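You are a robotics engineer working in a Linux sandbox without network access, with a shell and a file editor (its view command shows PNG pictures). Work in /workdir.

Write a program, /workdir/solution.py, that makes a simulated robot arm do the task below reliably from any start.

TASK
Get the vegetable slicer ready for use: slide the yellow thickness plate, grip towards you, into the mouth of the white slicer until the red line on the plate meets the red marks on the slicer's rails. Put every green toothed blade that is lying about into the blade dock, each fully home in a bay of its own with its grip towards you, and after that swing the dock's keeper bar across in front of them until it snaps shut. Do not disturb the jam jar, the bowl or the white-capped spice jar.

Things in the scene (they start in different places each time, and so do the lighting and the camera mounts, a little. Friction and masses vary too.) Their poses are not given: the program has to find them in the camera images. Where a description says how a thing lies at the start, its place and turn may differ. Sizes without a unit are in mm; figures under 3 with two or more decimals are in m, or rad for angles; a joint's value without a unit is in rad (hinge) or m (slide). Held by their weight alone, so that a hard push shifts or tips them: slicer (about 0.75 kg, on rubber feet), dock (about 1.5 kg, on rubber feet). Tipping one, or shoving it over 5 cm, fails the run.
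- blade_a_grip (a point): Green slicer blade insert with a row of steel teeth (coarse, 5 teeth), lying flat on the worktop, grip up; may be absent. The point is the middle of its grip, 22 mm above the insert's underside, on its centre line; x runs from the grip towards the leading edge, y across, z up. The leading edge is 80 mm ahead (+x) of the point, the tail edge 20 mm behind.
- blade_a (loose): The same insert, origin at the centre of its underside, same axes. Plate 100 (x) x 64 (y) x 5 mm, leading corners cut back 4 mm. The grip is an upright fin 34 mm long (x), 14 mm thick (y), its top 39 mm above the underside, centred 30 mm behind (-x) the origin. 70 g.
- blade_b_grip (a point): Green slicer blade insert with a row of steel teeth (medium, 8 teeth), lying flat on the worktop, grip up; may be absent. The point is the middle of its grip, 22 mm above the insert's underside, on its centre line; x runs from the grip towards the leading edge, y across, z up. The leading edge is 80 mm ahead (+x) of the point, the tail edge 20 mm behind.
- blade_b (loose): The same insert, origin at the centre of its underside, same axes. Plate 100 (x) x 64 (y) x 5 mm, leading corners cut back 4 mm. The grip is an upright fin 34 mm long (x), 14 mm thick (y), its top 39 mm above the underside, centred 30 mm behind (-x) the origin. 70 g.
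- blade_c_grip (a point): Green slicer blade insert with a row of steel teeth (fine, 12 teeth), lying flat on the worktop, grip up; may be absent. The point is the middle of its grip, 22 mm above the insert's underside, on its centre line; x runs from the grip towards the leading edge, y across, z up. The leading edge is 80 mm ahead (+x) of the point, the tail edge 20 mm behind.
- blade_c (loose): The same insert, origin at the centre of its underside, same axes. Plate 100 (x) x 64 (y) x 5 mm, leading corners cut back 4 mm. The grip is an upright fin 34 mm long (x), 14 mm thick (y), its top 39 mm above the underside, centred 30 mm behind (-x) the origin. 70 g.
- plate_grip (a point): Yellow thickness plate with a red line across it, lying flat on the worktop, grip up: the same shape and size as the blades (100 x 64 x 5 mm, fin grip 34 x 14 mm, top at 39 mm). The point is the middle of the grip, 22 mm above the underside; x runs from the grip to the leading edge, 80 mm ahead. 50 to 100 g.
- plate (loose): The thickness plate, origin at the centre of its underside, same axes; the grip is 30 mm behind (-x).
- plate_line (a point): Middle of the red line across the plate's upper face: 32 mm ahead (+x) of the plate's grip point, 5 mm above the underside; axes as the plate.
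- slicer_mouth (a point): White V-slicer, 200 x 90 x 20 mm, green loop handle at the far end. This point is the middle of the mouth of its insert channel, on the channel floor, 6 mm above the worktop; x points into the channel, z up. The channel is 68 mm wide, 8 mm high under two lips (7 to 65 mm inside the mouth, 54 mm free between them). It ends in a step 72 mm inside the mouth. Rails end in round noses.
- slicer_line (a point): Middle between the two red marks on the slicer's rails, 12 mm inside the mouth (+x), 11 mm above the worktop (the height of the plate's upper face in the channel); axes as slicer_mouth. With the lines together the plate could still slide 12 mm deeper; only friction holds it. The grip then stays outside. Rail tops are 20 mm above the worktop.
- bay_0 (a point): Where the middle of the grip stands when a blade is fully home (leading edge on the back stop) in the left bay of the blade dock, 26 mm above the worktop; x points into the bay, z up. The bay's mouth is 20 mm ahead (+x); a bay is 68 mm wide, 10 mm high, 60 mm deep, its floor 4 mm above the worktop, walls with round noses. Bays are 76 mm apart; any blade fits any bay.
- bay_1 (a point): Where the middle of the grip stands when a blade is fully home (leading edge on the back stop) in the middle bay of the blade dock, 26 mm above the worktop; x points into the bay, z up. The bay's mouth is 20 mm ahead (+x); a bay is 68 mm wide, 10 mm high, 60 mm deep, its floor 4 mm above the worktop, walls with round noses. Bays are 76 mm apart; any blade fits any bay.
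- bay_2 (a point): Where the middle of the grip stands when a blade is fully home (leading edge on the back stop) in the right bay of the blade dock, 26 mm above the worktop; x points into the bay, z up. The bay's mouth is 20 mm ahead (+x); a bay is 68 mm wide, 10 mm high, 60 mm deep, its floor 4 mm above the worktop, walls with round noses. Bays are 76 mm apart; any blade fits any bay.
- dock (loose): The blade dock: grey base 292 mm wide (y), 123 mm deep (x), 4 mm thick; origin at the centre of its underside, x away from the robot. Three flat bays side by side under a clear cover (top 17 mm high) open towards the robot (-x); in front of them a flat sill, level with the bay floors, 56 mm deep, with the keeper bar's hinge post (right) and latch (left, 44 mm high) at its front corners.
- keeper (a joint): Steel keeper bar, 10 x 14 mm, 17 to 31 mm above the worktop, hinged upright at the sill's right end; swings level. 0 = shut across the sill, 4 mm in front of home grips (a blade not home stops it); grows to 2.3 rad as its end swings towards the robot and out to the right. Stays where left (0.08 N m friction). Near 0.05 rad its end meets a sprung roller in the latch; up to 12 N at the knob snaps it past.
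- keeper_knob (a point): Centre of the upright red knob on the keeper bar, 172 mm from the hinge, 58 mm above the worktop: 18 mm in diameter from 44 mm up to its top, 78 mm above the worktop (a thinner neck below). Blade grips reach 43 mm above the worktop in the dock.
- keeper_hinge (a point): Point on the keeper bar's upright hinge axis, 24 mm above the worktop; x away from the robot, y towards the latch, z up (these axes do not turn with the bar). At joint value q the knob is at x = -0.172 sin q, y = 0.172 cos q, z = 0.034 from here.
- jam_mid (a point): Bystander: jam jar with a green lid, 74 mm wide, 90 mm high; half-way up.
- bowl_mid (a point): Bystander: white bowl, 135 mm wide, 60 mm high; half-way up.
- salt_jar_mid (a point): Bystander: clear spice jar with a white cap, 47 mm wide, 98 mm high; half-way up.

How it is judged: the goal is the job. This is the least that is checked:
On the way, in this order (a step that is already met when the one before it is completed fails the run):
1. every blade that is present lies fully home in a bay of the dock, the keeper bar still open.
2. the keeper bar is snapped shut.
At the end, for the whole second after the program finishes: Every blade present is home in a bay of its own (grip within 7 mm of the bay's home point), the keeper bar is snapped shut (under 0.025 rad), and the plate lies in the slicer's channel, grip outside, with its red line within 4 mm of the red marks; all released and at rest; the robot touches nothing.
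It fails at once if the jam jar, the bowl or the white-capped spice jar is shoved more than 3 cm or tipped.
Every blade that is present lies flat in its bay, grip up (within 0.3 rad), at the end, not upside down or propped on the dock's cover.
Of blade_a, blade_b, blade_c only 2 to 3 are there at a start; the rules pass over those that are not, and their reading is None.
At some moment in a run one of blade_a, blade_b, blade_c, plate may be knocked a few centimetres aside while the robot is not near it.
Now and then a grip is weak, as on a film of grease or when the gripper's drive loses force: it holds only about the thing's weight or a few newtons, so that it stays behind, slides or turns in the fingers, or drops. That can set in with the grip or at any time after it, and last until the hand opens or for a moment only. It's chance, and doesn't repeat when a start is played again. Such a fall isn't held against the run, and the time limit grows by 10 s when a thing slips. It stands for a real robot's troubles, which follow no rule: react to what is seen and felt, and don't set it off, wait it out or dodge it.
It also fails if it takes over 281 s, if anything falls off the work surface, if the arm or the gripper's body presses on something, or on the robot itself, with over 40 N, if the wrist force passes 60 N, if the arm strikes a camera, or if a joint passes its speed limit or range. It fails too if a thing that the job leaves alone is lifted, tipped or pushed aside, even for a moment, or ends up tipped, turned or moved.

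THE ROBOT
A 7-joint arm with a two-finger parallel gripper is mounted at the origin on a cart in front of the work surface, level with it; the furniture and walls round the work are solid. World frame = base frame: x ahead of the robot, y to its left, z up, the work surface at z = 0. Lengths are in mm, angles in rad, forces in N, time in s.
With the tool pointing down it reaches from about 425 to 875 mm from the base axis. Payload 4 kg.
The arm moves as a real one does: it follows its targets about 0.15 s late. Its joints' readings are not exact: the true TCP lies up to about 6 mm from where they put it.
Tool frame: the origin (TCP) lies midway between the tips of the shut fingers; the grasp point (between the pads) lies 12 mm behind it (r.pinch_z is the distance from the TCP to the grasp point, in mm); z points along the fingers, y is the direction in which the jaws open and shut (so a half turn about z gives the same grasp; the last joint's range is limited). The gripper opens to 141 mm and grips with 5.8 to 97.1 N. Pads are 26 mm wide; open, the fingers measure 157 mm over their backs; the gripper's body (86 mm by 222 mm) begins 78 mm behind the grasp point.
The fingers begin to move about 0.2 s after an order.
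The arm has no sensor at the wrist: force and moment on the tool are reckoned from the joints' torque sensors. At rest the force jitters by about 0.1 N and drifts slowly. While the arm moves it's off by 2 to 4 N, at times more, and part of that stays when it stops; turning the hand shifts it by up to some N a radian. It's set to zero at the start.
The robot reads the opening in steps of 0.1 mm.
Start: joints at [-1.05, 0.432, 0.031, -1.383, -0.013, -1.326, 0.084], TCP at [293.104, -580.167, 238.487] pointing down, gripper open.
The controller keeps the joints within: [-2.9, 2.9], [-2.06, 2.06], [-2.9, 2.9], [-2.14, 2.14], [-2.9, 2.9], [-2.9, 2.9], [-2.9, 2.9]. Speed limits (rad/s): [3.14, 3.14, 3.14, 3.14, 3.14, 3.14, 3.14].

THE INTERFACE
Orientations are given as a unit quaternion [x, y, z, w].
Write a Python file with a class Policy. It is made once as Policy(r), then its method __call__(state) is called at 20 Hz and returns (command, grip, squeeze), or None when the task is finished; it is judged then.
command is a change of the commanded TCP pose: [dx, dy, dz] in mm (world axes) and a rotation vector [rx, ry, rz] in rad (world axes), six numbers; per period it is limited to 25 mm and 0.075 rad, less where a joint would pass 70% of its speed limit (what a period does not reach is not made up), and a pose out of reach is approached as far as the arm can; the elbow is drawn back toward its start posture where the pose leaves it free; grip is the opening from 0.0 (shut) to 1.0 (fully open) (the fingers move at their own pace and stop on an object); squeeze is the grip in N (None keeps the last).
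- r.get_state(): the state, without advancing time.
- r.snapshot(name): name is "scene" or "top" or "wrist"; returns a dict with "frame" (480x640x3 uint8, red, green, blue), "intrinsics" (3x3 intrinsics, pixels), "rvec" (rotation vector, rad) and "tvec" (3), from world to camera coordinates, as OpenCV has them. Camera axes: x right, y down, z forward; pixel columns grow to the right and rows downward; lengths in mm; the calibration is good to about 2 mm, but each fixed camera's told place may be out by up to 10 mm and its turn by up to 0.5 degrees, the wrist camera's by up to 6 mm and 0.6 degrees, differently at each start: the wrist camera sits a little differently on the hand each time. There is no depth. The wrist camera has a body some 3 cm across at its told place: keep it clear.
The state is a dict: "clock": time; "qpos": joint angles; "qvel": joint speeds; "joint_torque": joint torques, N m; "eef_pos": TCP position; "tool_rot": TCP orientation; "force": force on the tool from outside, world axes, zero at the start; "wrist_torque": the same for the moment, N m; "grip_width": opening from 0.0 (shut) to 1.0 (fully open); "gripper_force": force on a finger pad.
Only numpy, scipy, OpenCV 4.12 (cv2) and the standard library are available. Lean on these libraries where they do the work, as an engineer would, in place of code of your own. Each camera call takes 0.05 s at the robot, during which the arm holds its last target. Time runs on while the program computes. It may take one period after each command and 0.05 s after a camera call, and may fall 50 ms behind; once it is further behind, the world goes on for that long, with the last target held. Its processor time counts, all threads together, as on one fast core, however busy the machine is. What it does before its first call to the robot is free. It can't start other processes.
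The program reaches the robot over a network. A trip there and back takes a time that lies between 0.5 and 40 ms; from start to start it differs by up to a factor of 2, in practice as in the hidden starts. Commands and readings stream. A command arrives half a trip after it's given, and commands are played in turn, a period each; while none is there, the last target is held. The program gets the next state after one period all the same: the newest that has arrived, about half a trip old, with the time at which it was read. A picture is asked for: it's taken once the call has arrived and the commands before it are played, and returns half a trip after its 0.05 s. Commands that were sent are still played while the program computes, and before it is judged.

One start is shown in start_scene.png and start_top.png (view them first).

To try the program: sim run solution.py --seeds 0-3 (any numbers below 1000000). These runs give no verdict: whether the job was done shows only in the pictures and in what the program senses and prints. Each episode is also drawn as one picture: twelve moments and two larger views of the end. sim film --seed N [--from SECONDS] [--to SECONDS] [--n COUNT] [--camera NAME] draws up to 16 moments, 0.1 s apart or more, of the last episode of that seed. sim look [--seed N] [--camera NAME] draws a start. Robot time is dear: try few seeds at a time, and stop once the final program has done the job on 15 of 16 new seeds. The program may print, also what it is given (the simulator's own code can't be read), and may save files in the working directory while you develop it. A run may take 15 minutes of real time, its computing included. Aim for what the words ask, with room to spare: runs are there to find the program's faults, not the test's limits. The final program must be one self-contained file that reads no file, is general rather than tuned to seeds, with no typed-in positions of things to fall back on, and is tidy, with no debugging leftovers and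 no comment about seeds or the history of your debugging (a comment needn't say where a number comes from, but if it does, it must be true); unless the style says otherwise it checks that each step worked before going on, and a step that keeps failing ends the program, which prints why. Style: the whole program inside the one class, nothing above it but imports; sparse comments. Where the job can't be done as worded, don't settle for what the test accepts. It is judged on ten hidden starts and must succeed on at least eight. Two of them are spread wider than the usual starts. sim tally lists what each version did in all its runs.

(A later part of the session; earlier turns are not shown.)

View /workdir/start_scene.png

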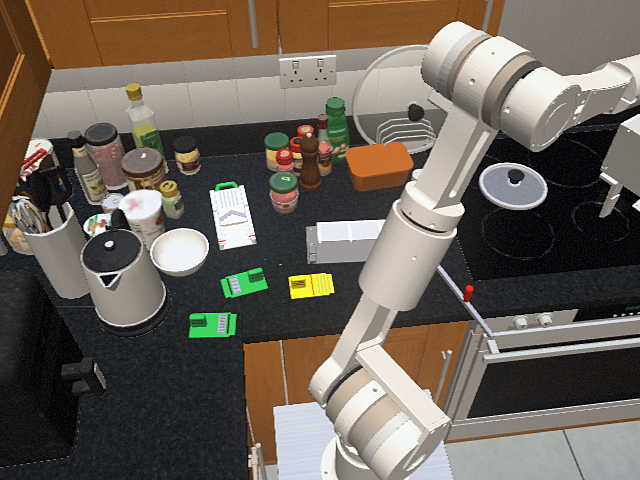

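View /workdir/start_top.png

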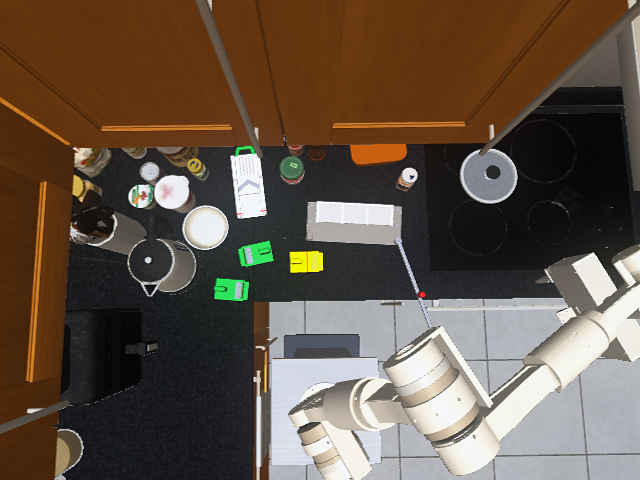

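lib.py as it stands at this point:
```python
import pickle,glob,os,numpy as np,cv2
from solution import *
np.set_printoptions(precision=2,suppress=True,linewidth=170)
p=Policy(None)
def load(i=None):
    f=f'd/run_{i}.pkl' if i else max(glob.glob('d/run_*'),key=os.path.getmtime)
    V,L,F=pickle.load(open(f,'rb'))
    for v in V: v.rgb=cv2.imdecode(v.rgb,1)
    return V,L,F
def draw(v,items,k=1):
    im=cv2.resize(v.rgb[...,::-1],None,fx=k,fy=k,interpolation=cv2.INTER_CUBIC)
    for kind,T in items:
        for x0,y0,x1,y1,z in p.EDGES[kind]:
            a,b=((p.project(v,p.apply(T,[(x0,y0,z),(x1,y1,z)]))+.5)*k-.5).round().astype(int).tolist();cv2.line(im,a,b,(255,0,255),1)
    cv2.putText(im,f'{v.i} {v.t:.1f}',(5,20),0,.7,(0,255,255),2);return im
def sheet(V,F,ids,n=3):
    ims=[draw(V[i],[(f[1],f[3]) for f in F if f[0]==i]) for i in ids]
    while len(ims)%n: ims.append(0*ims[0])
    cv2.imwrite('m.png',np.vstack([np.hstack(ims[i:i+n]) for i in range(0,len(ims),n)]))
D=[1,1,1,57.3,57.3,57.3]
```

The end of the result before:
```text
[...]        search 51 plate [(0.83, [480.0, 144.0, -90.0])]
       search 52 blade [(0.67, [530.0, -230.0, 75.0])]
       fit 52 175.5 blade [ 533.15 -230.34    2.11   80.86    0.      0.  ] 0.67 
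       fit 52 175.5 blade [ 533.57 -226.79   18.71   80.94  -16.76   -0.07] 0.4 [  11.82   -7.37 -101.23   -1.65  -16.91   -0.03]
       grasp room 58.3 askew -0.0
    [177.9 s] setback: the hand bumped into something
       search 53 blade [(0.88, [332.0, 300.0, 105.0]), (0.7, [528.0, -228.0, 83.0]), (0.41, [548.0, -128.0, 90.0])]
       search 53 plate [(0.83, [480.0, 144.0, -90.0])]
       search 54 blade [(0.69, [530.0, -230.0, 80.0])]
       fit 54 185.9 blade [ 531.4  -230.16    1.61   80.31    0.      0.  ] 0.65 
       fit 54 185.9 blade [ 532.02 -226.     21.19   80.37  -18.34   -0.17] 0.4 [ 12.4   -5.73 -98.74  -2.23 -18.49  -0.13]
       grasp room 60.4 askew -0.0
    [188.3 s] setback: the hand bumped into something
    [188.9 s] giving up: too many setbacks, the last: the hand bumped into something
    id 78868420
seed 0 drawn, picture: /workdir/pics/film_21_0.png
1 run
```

```bash
cd /workdir; python3 -c "
from lib import *
V,L,F=load();sheet(V,F,[5,20,21,26,27,35,36,37,38])
for st,T,g in L[::2]:
    p.state=st;t=st['clock']
    if 43<t<51.2 or 67.5<t<70.2 or 103.8<t<105: print(round(st['clock'],2),T[:3,3],st['eef_pos']-T[:3,3],st['force'],st['wrist_torque'],round(st['grip_width']*141,1),round(st['gripper_force'],1))
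"
```

View /workdir/m.png

```text
43.04 [ 468.57 -131.95   27.68] [-1.09  0.57  0.72] [-5.76 -1.03 -0.74] [-0.17  0.96  0.23] 13.8 60.0
43.14 [ 468.57 -131.95   27.68] [-1.05  0.56  0.44] [-5.42 -1.15 -0.23] [-0.2   0.92  0.24] 13.8 60.0
43.24 [ 468.57 -131.95   27.68] [-1.2   0.58  0.31] [-5.51 -1.   -0.34] [-0.13  0.93  0.23] 13.8 60.0
43.47 [ 468.66 -131.99   27.5 ] [-1.63  0.7   0.29] [-5.44 -0.52 -0.75] [-0.09  0.94  0.24] 13.8 60.0
43.57 [ 469.49 -132.36   25.8 ] [-2.57  1.08  1.9 ] [-5.67 -0.71 -0.5 ] [-0.08  0.97  0.26] 13.8 60.0
43.67 [ 470.12 -132.64   24.53] [-3.25  1.28  2.47] [-5.97 -0.54 -0.13] [-0.05  1.02  0.26] 13.8 60.0
43.77 [ 470.16 -132.65   24.44] [-3.32  1.14  0.9 ] [-6.64 -0.1  -0.3 ] [0.05 1.12 0.3 ] 13.8 60.0
43.87 [ 470.16 -132.65   24.44] [-3.34  1.02 -0.21] [-5.99 -0.54 -1.05] [-0.07  1.    0.26] 13.8 60.0
43.97 [ 470.16 -132.65   24.44] [-2.56  0.83 -0.25] [-5.11 -1.41 -0.81] [-0.26  0.86  0.21] 13.8 60.0
44.07 [ 470.16 -132.65   24.44] [-1.95  0.73 -0.07] [-5.25 -2.28 -1.23] [-0.4   0.91  0.2 ] 13.8 60.0
44.17 [ 470.16 -132.65   24.44] [-1.61  0.67  0.06] [-5.23 -1.84 -1.75] [-0.36  0.94  0.21] 13.8 60.0
44.27 [ 470.16 -132.65   24.44] [-1.42  0.64  0.13] [-5.6  -1.91 -1.67] [-0.37  0.97  0.22] 13.8 60.0
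44.37 [ 470.16 -132.65   23.94] [-1.3   0.62  0.67] [-5.85 -1.76 -1.97] [-0.34  1.03  0.24] 13.8 60.0
44.47 [ 470.16 -132.65   23.44] [-1.33  0.62  1.05] [-5.84 -1.71 -2.01] [-0.34  1.    0.24] 13.8 60.0
44.57 [ 470.16 -132.65   22.94] [-1.23  0.6   1.17] [-6.   -1.53 -1.64] [-0.3   1.03  0.25] 13.8 60.0
44.67 [ 470.16 -132.65   22.44] [-1.15  0.59  1.23] [-6.03 -1.29 -1.22] [-0.24  1.05  0.26] 13.8 60.0
44.77 [ 470.16 -132.65   21.94] [-1.05  0.57  1.28] [-6.22 -1.33 -1.57] [-0.26  1.08  0.25] 13.8 60.0
44.87 [ 470.16 -132.65   21.44] [-0.94  0.55  1.32] [-5.94 -1.95 -1.35] [-0.34  1.04  0.25] 13.8 60.0
44.97 [ 470.16 -132.65   20.94] [-0.83  0.53  1.37] [-5.19 -1.61 -2.09] [-0.3   0.89  0.21] 13.8 60.0
45.07 [ 470.16 -132.65   20.44] [-0.72  0.51  1.42] [-5.32 -2.1  -1.93] [-0.42  0.94  0.2 ] 13.8 60.0
45.17 [ 470.16 -132.65   19.94] [-0.6   0.49  1.47] [-5.43 -2.64 -2.05] [-0.5   0.95  0.2 ] 13.8 60.0
45.27 [ 470.16 -132.65   19.44] [-0.48  0.47  1.52] [-5.35 -2.32 -2.23] [-0.46  0.92  0.19] 13.8 60.0
45.37 [ 470.16 -132.65   18.94] [-0.35  0.45  1.57] [-5.82 -2.07 -1.94] [-0.4   1.02  0.23] 13.8 60.0
45.47 [ 470.16 -132.65   18.44] [-0.23  0.43  1.63] [-5.83 -2.47 -1.89] [-0.44  1.01  0.22] 13.8 60.0
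45.57 [ 470.16 -132.65   17.94] [-0.1   0.41  1.68] [-6.01 -2.32 -1.41] [-0.42  1.02  0.23] 13.8 60.0
45.67 [ 470.16 -132.65   17.44] [-0.07  0.4   1.69] [-6.12 -2.04 -1.69] [-0.4   1.06  0.23] 13.8 60.0
45.77 [ 470.16 -132.65   16.94] [-0.54  0.48  1.5 ] [-6.1  -1.28 -0.86] [-0.23  1.03  0.25] 13.8 60.0
45.87 [ 470.16 -132.65   16.44] [-0.62  0.48  1.66] [-6.62 -0.58  2.7 ] [-0.16  0.93  0.26] 13.8 60.0
45.97 [ 470.16 -132.65   16.65] [-0.69  0.51  1.22] [-7.13 -0.36  5.58] [-0.18  0.84  0.24] 13.8 60.0
46.07 [ 470.16 -132.65   18.49] [-0.72  0.52 -0.74] [-7.52 -0.11  6.79] [-0.2   0.8   0.23] 13.8 60.0
46.17 [ 470.16 -132.65   19.48] [-0.72  0.51 -1.7 ] [-7.26 -0.33  6.53] [-0.21  0.79  0.24] 13.8 60.0
46.27 [ 470.16 -132.65   19.49] [-0.71  0.51 -1.68] [-7.24 -0.46  5.97] [-0.19  0.81  0.23] 13.8 60.0
46.37 [ 470.16 -132.65   19.49] [-0.71  0.5  -1.64] [-6.06 -0.69  4.99] [-0.26  0.6   0.24] 13.8 60.0
46.47 [ 470.16 -132.65   19.49] [-0.71  0.5  -1.61] [-5.5  -1.11  4.13] [-0.33  0.54  0.25] 13.8 60.0
46.57 [ 470.16 -132.65   19.49] [-0.94  0.54 -1.56] [-4.15 -1.39  4.2 ] [-0.43  0.19  0.22] 13.8 60.0
46.67 [ 470.16 -132.65   19.49] [-1.39  0.62 -1.48] [-3.86 -1.45  4.74] [-0.39  0.13  0.23] 13.8 60.0
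46.77 [ 471.35 -132.79   19.52] [-3.18  0.9  -1.26] [-3.88 -1.78  2.87] [-0.43  0.27  0.19] 13.8 60.0
46.87 [ 473.73 -133.07   19.57] [-5.98  1.29 -1.11] [-3.62 -1.28  1.82] [-0.32  0.31  0.17] 13.8 60.0
46.97 [ 476.12 -133.35   19.53] [-7.97  1.67 -0.51] [-5.25 -0.69 -1.77] [-0.14  0.88  0.21] 13.8 60.0
47.07 [ 478.5  -133.63   19.34] [-8.15  1.64  1.19] [-6.2   0.05 -2.16] [-0.07  1.06  0.27] 13.8 60.0
47.17 [ 480.89 -133.9    19.22] [-6.78  1.23  1.71] [-5.94  0.43  0.42] [0.14 0.98 0.27] 13.8 60.0
47.27 [ 483.27 -134.16   19.1 ] [-5.61  0.8   1.46] [-6.75  0.4  -0.2 ] [0.12 1.16 0.33] 13.8 60.0
47.37 [ 485.66 -134.4    19.06] [-5.88  0.68  1.05] [-6.79 -1.04 -0.16] [-0.08  1.15  0.29] 13.8 60.0
47.47 [ 488.05 -134.65   18.96] [-5.99  0.94  0.72] [-6.76 -1.38 -1.3 ] [-0.24  1.15  0.28] 13.8 60.0
47.57 [ 490.43 -134.92   18.82] [-5.95  1.22  0.59] [-5.83 -0.49 -1.86] [-0.15  1.01  0.26] 13.8 60.0
47.67 [ 492.82 -135.19   18.74] [-5.95  1.36  0.45] [-5.88 -2.06 -0.69] [-0.32  1.01  0.23] 13.8 60.0
47.77 [ 495.2  -135.47   18.66] [-5.97  1.4   0.35] [-7.19 -1.41 -1.63] [-0.28  1.25  0.3 ] 13.8 60.0
47.87 [ 496.   -135.57   18.61] [-4.39  1.1   0.31] [-5.58 -0.98 -0.1 ] [-0.11  0.96  0.24] 13.8 60.0
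47.97 [ 495.99 -135.59   18.55] [-2.27  0.8   0.3 ] [-4.69 -0.42 -1.46] [-0.08  0.82  0.22] 13.8 60.0
48.07 [ 495.99 -135.6    18.46] [-1.5   0.68  0.35] [-4.   -1.02 -1.6 ] [-0.19  0.7   0.17] 13.8 60.0
48.17 [ 495.99 -135.61   18.37] [-1.36  0.66  0.36] [-5.06 -1.19 -1.57] [-0.22  0.85  0.2 ] 13.8 60.0
48.27 [ 495.99 -135.62   18.3 ] [-1.33  0.66  0.35] [-5.16 -1.08 -1.27] [-0.22  0.87  0.2 ] 13.8 60.0
48.37 [ 495.99 -135.63   18.23] [-1.35  0.67  0.34] [-5.11 -1.17 -1.38] [-0.23  0.88  0.21] 13.8 60.0
48.47 [ 495.99 -135.64   18.18] [-1.35  0.68  0.34] [-4.87 -1.13 -0.99] [-0.22  0.83  0.2 ] 13.8 60.0
48.62 [ 495.99 -135.64   18.18] [-1.32  0.67  0.29] [-5.11 -1.17 -0.62] [-0.22  0.84  0.19] 13.8 60.0
48.73 [ 495.99 -135.64   18.18] [-1.32  0.66  0.28] [-4.88 -0.91 -0.23] [-0.19  0.82  0.2 ] 13.8 60.0
48.83 [ 498.37 -135.9    18.17] [-3.71  0.92  0.28] [-5.09 -0.85 -0.11] [-0.16  0.82  0.2 ] 13.8 60.0
48.92 [ 500.76 -136.16   18.16] [-5.73  1.12  0.32] [-5.27 -0.66  0.19] [-0.17  0.81  0.2 ] 13.8 60.0
49.02 [ 503.15 -136.42   18.14] [-6.75  1.17  0.39] [-5.61  0.04  1.08] [-0.05  0.84  0.2 ] 13.8 60.0
49.12 [ 505.53 -136.67   18.12] [-6.34  0.93  0.34] [-6.79 -1.48  0.86] [-0.24  1.11  0.27] 13.8 60.0
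49.23 [ 507.92 -136.91   18.11] [-6.28  1.02  0.29] [-7.02  0.27  0.71] [0.   1.12 0.31] 13.8 60.0
49.33 [ 510.31 -137.17   18.1 ] [-6.13  1.09  0.28] [-5.71 -0.84  1.08] [-0.16  0.88  0.22] 13.8 60.0
49.42 [ 512.69 -137.42   18.09] [-6.06  1.13  0.26] [-5.97 -1.12  0.29] [-0.24  0.93  0.22] 13.8 60.0
49.52 [ 515.08 -137.68   18.09] [-6.03  1.13  0.25] [-6.59 -0.73 -0.49] [-0.22  1.06  0.27] 13.8 60.0
49.62 [ 517.47 -137.93   18.08] [-6.01  1.11  0.25] [-5.9  -1.41 -1.2 ] [-0.37  0.96  0.22] 13.8 60.0
49.73 [ 519.85 -138.18   18.07] [-6.    1.09  0.25] [-5.98 -0.53 -0.02] [-0.16  0.94  0.25] 13.8 60.0
49.83 [ 522.24 -138.43   18.07] [-5.99  1.08  0.24] [-5.72 -0.89  1.1 ] [-0.18  0.87  0.22] 13.8 60.0
49.92 [ 524.63 -138.69   18.06] [-5.99  1.08  0.24] [-5.54 -2.53  1.2 ] [-0.48  0.87  0.18] 13.8 60.0
50.02 [ 527.01 -138.94   18.05] [-5.98  1.08  0.24] [-5.28 -0.58  1.25] [-0.15  0.78  0.19] 13.8 60.0
50.12 [ 529.4  -139.19   18.05] [-5.98  1.08  0.24] [-5.13 -1.43  0.45] [-0.31  0.77  0.17] 13.8 60.0
50.23 [ 531.79 -139.44   18.04] [-5.98  1.08  0.24] [-6.46 -0.92  0.53] [-0.21  1.    0.24] 13.8 60.0
50.33 [ 534.17 -139.69   18.04] [-5.98  1.09  0.23] [-5.49 -0.79  0.71] [-0.2   0.82  0.2 ] 13.8 60.0
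50.42 [ 536.07 -139.89   18.04] [-5.48  1.04  0.23] [-5.94 -0.15  0.06] [-0.1   0.89  0.22] 13.8 60.0
50.52 [ 536.07 -139.9    18.03] [-3.14  0.8   0.23] [-6.5  -0.13 -0.94] [-0.14  1.03  0.27] 13.8 60.0
50.62 [ 536.07 -139.9    18.03] [-1.42  0.61  0.18] [-6.24 -0.04 -0.01] [-0.1   1.    0.26] 13.8 60.0
50.73 [ 536.07 -139.9    18.03] [-0.75  0.53  0.14] [-6.03 -0.95 -0.2 ] [-0.24  0.95  0.22] 13.8 60.0
50.83 [ 536.07 -139.91   18.03] [-0.75  0.53  0.16] [-5.84 -0.99 -0.38] [-0.23  0.95  0.24] 13.8 60.0
50.92 [ 536.07 -139.91   18.03] [-0.74  0.53  0.17] [-6.02 -1.1  -0.4 ] [-0.22  0.95  0.24] 13.8 60.0
51.02 [ 536.07 -139.91   18.03] [-0.75  0.53  0.17] [-6.   -0.94 -0.4 ] [-0.23  0.95  0.24] 13.8 60.0
51.12 [ 536.06 -139.91   18.03] [-0.75  0.53  0.19] [-5.75 -1.24 -0.67] [-0.27  0.92  0.24] 13.8 60.0
67.6 [ 461.15 -209.07   21.26] [-1.55  0.23  0.66] [-5.17 -0.82  0.47] [-0.09  0.75  0.25] 13.8 59.9
67.7 [ 461.15 -209.07   20.76] [-1.51  0.29  1.04] [-4.53 -0.98 -0.01] [-0.12  0.66  0.21] 13.8 59.9
67.8 [ 461.15 -209.07   20.26] [-1.26  0.36  1.2 ] [-4.34 -0.9   0.54] [-0.1   0.61  0.2 ] 13.8 59.9
67.9 [ 461.15 -209.07   19.76] [-1.05  0.41  1.29] [-4.41 -1.3   1.01] [-0.16  0.64  0.21] 13.8 59.9
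68.0 [ 461.15 -209.07   19.26] [-0.85  0.42  1.37] [-5.17 -0.91  0.94] [-0.08  0.76  0.25] 13.8 59.9
68.1 [ 461.15 -209.07   18.76] [-0.65  0.4   1.45] [-6.01 -0.53  0.8 ] [-0.03  0.89  0.27] 13.8 59.9
68.2 [ 461.15 -209.07   18.26] [-0.45  0.31  1.54] [-5.57 -1.25  0.87] [-0.15  0.82  0.25] 14.0 16.4
68.3 [ 461.15 -209.07   17.76] [-0.29  0.29  1.64] [-5.33 -1.49  1.01] [-0.2   0.8   0.25] 14.0 15.9
68.4 [ 461.15 -209.07   17.26] [-0.1   0.23  1.71] [-4.9  -1.48  0.61] [-0.23  0.72  0.22] 14.0 15.9
68.5 [ 461.15 -209.07   16.76] [0.09 0.18 1.78] [-5.13 -1.71  0.12] [-0.28  0.75  0.23] 14.0 15.9
68.6 [ 461.15 -209.07   16.26] [-0.01  0.2   1.71] [-5.43 -2.14  0.57] [-0.34  0.78  0.25] 14.0 15.9
68.7 [ 461.15 -209.07   15.76] [-0.44  0.27  1.59] [-5.82 -2.36  0.55] [-0.4   0.86  0.26] 14.0 15.9
68.8 [ 461.15 -209.07   15.26] [-0.84  0.33  1.45] [-6.02 -0.83  0.3 ] [-0.15  0.94  0.27] 14.0 15.9
68.9 [ 461.15 -209.07   14.76] [-1.15  0.36  1.34] [-6.88 -0.82  0.76] [-0.14  1.05  0.29] 14.0 15.9
69.0 [ 461.15 -209.07   14.26] [-1.3   0.38  1.27] [-6.49 -0.39  0.76] [-0.09  0.99  0.27] 14.0 15.9
69.1 [ 461.15 -209.07   13.76] [-1.32  0.42  1.24] [-6.09 -0.95  0.42] [-0.18  0.93  0.25] 14.0 15.9
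69.2 [ 461.15 -209.07   13.26] [-1.3   0.47  1.22] [-6.13 -1.4   0.05] [-0.23  0.94  0.25] 14.0 15.9
69.3 [ 461.15 -209.07   12.76] [-1.19  0.47  1.33] [-6.19 -0.82  1.16] [-0.16  0.99  0.25] 14.0 15.9
69.4 [ 461.15 -209.07   12.26] [-1.04  0.45  1.36] [-6.56 -0.42  1.36] [-0.09  1.02  0.29] 14.0 15.9
69.5 [ 461.15 -209.07   11.76] [-0.99  0.45  1.35] [-6.04 -0.85  0.3 ] [-0.21  0.95  0.26] 14.0 15.9
69.6 [ 461.15 -209.07   11.26] [-1.01  0.45  1.32] [-5.33 -0.72 -0.03] [-0.26  0.84  0.25] 14.0 15.9
69.7 [ 461.15 -209.07   10.76] [-1.07  0.46  1.29] [-4.97 -1.76 -0.07] [-0.4   0.78  0.22] 14.0 15.9
69.8 [ 461.15 -209.07   10.26] [-1.14  0.46  1.26] [-4.89 -0.71 -0.11] [-0.19  0.75  0.22] 14.0 15.9
69.9 [ 461.15 -209.07   10.01] [-1.2   0.47  0.98] [-4.06 -1.01  0.84] [-0.24  0.62  0.18] 14.0 15.9
70.0 [ 461.15 -209.07   10.01] [-1.22  0.46  0.84] [-4.98 -0.35  5.22] [-0.1   0.86  0.19] 14.0 20.0
70.1 [ 461.15 -209.07   10.01] [-1.22  0.47  0.83] [-4.89 -0.26  5.68] [-0.07  0.85  0.17] 14.0 20.0
103.85 [ 543.1  -231.78   57.14] [-0.24  0.5   8.  ] [-5.36 -7.74  1.42] [-1.29  0.94  0.44] 40.0 0.0
103.95 [ 543.1  -231.78   56.74] [-0.47  0.3   5.49] [-5.06 -8.06  0.55] [-1.32  0.89  0.45] 40.0 0.0
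104.05 [ 543.1  -231.78   56.32] [-0.9   0.35  3.22] [-3.9  -7.17  0.23] [-1.17  0.69  0.38] 40.0 0.0
104.15 [ 543.1  -231.78   52.24] [-1.24  0.44  5.78] [-3.42 -6.47 -0.56] [-1.08  0.57  0.35] 40.0 0.0
104.25 [ 543.1  -231.78   46.24] [-1.12  0.41  9.97] [-3.48 -6.9  -0.12] [-1.16  0.56  0.38] 40.0 0.0
104.35 [ 543.1  -231.78   40.24] [-0.75  0.36 11.84] [-4.12 -7.86  0.05] [-1.29  0.72  0.42] 40.0 0.0
104.45 [ 543.1  -231.78   34.24] [-1.02  0.53 12.1 ] [-3.73 -8.67 -0.06] [-1.47  0.65  0.46] 40.0 0.0
104.55 [ 543.1  -231.78   28.24] [-1.4   0.45 13.66] [-2.01 -7.09 23.2 ] [-0.78  0.87  0.43] 40.0 11.2
104.65 [ 541.82 -231.45   41.39] [ 0.05 -0.08 -0.4 ] [-9.73 -2.87 53.37] [0.59 3.4  0.41] 40.1 27.0
104.75 [ 541.82 -231.45   41.39] [ 0.02 -0.03 -0.03] [-5.82 -5.82 32.23] [-0.41  1.89  0.42] 40.1 16.2
104.85 [ 541.82 -231.45   41.39] [-0.12 -0.    0.45] [-4.1  -8.02 21.85] [-1.02  1.17  0.46] 40.0 11.1
104.95 [ 541.82 -231.45   41.39] [-0.26 -0.01  0.55] [-3.24 -8.9  19.31] [-1.25  0.89  0.47] 40.0 10.0
```

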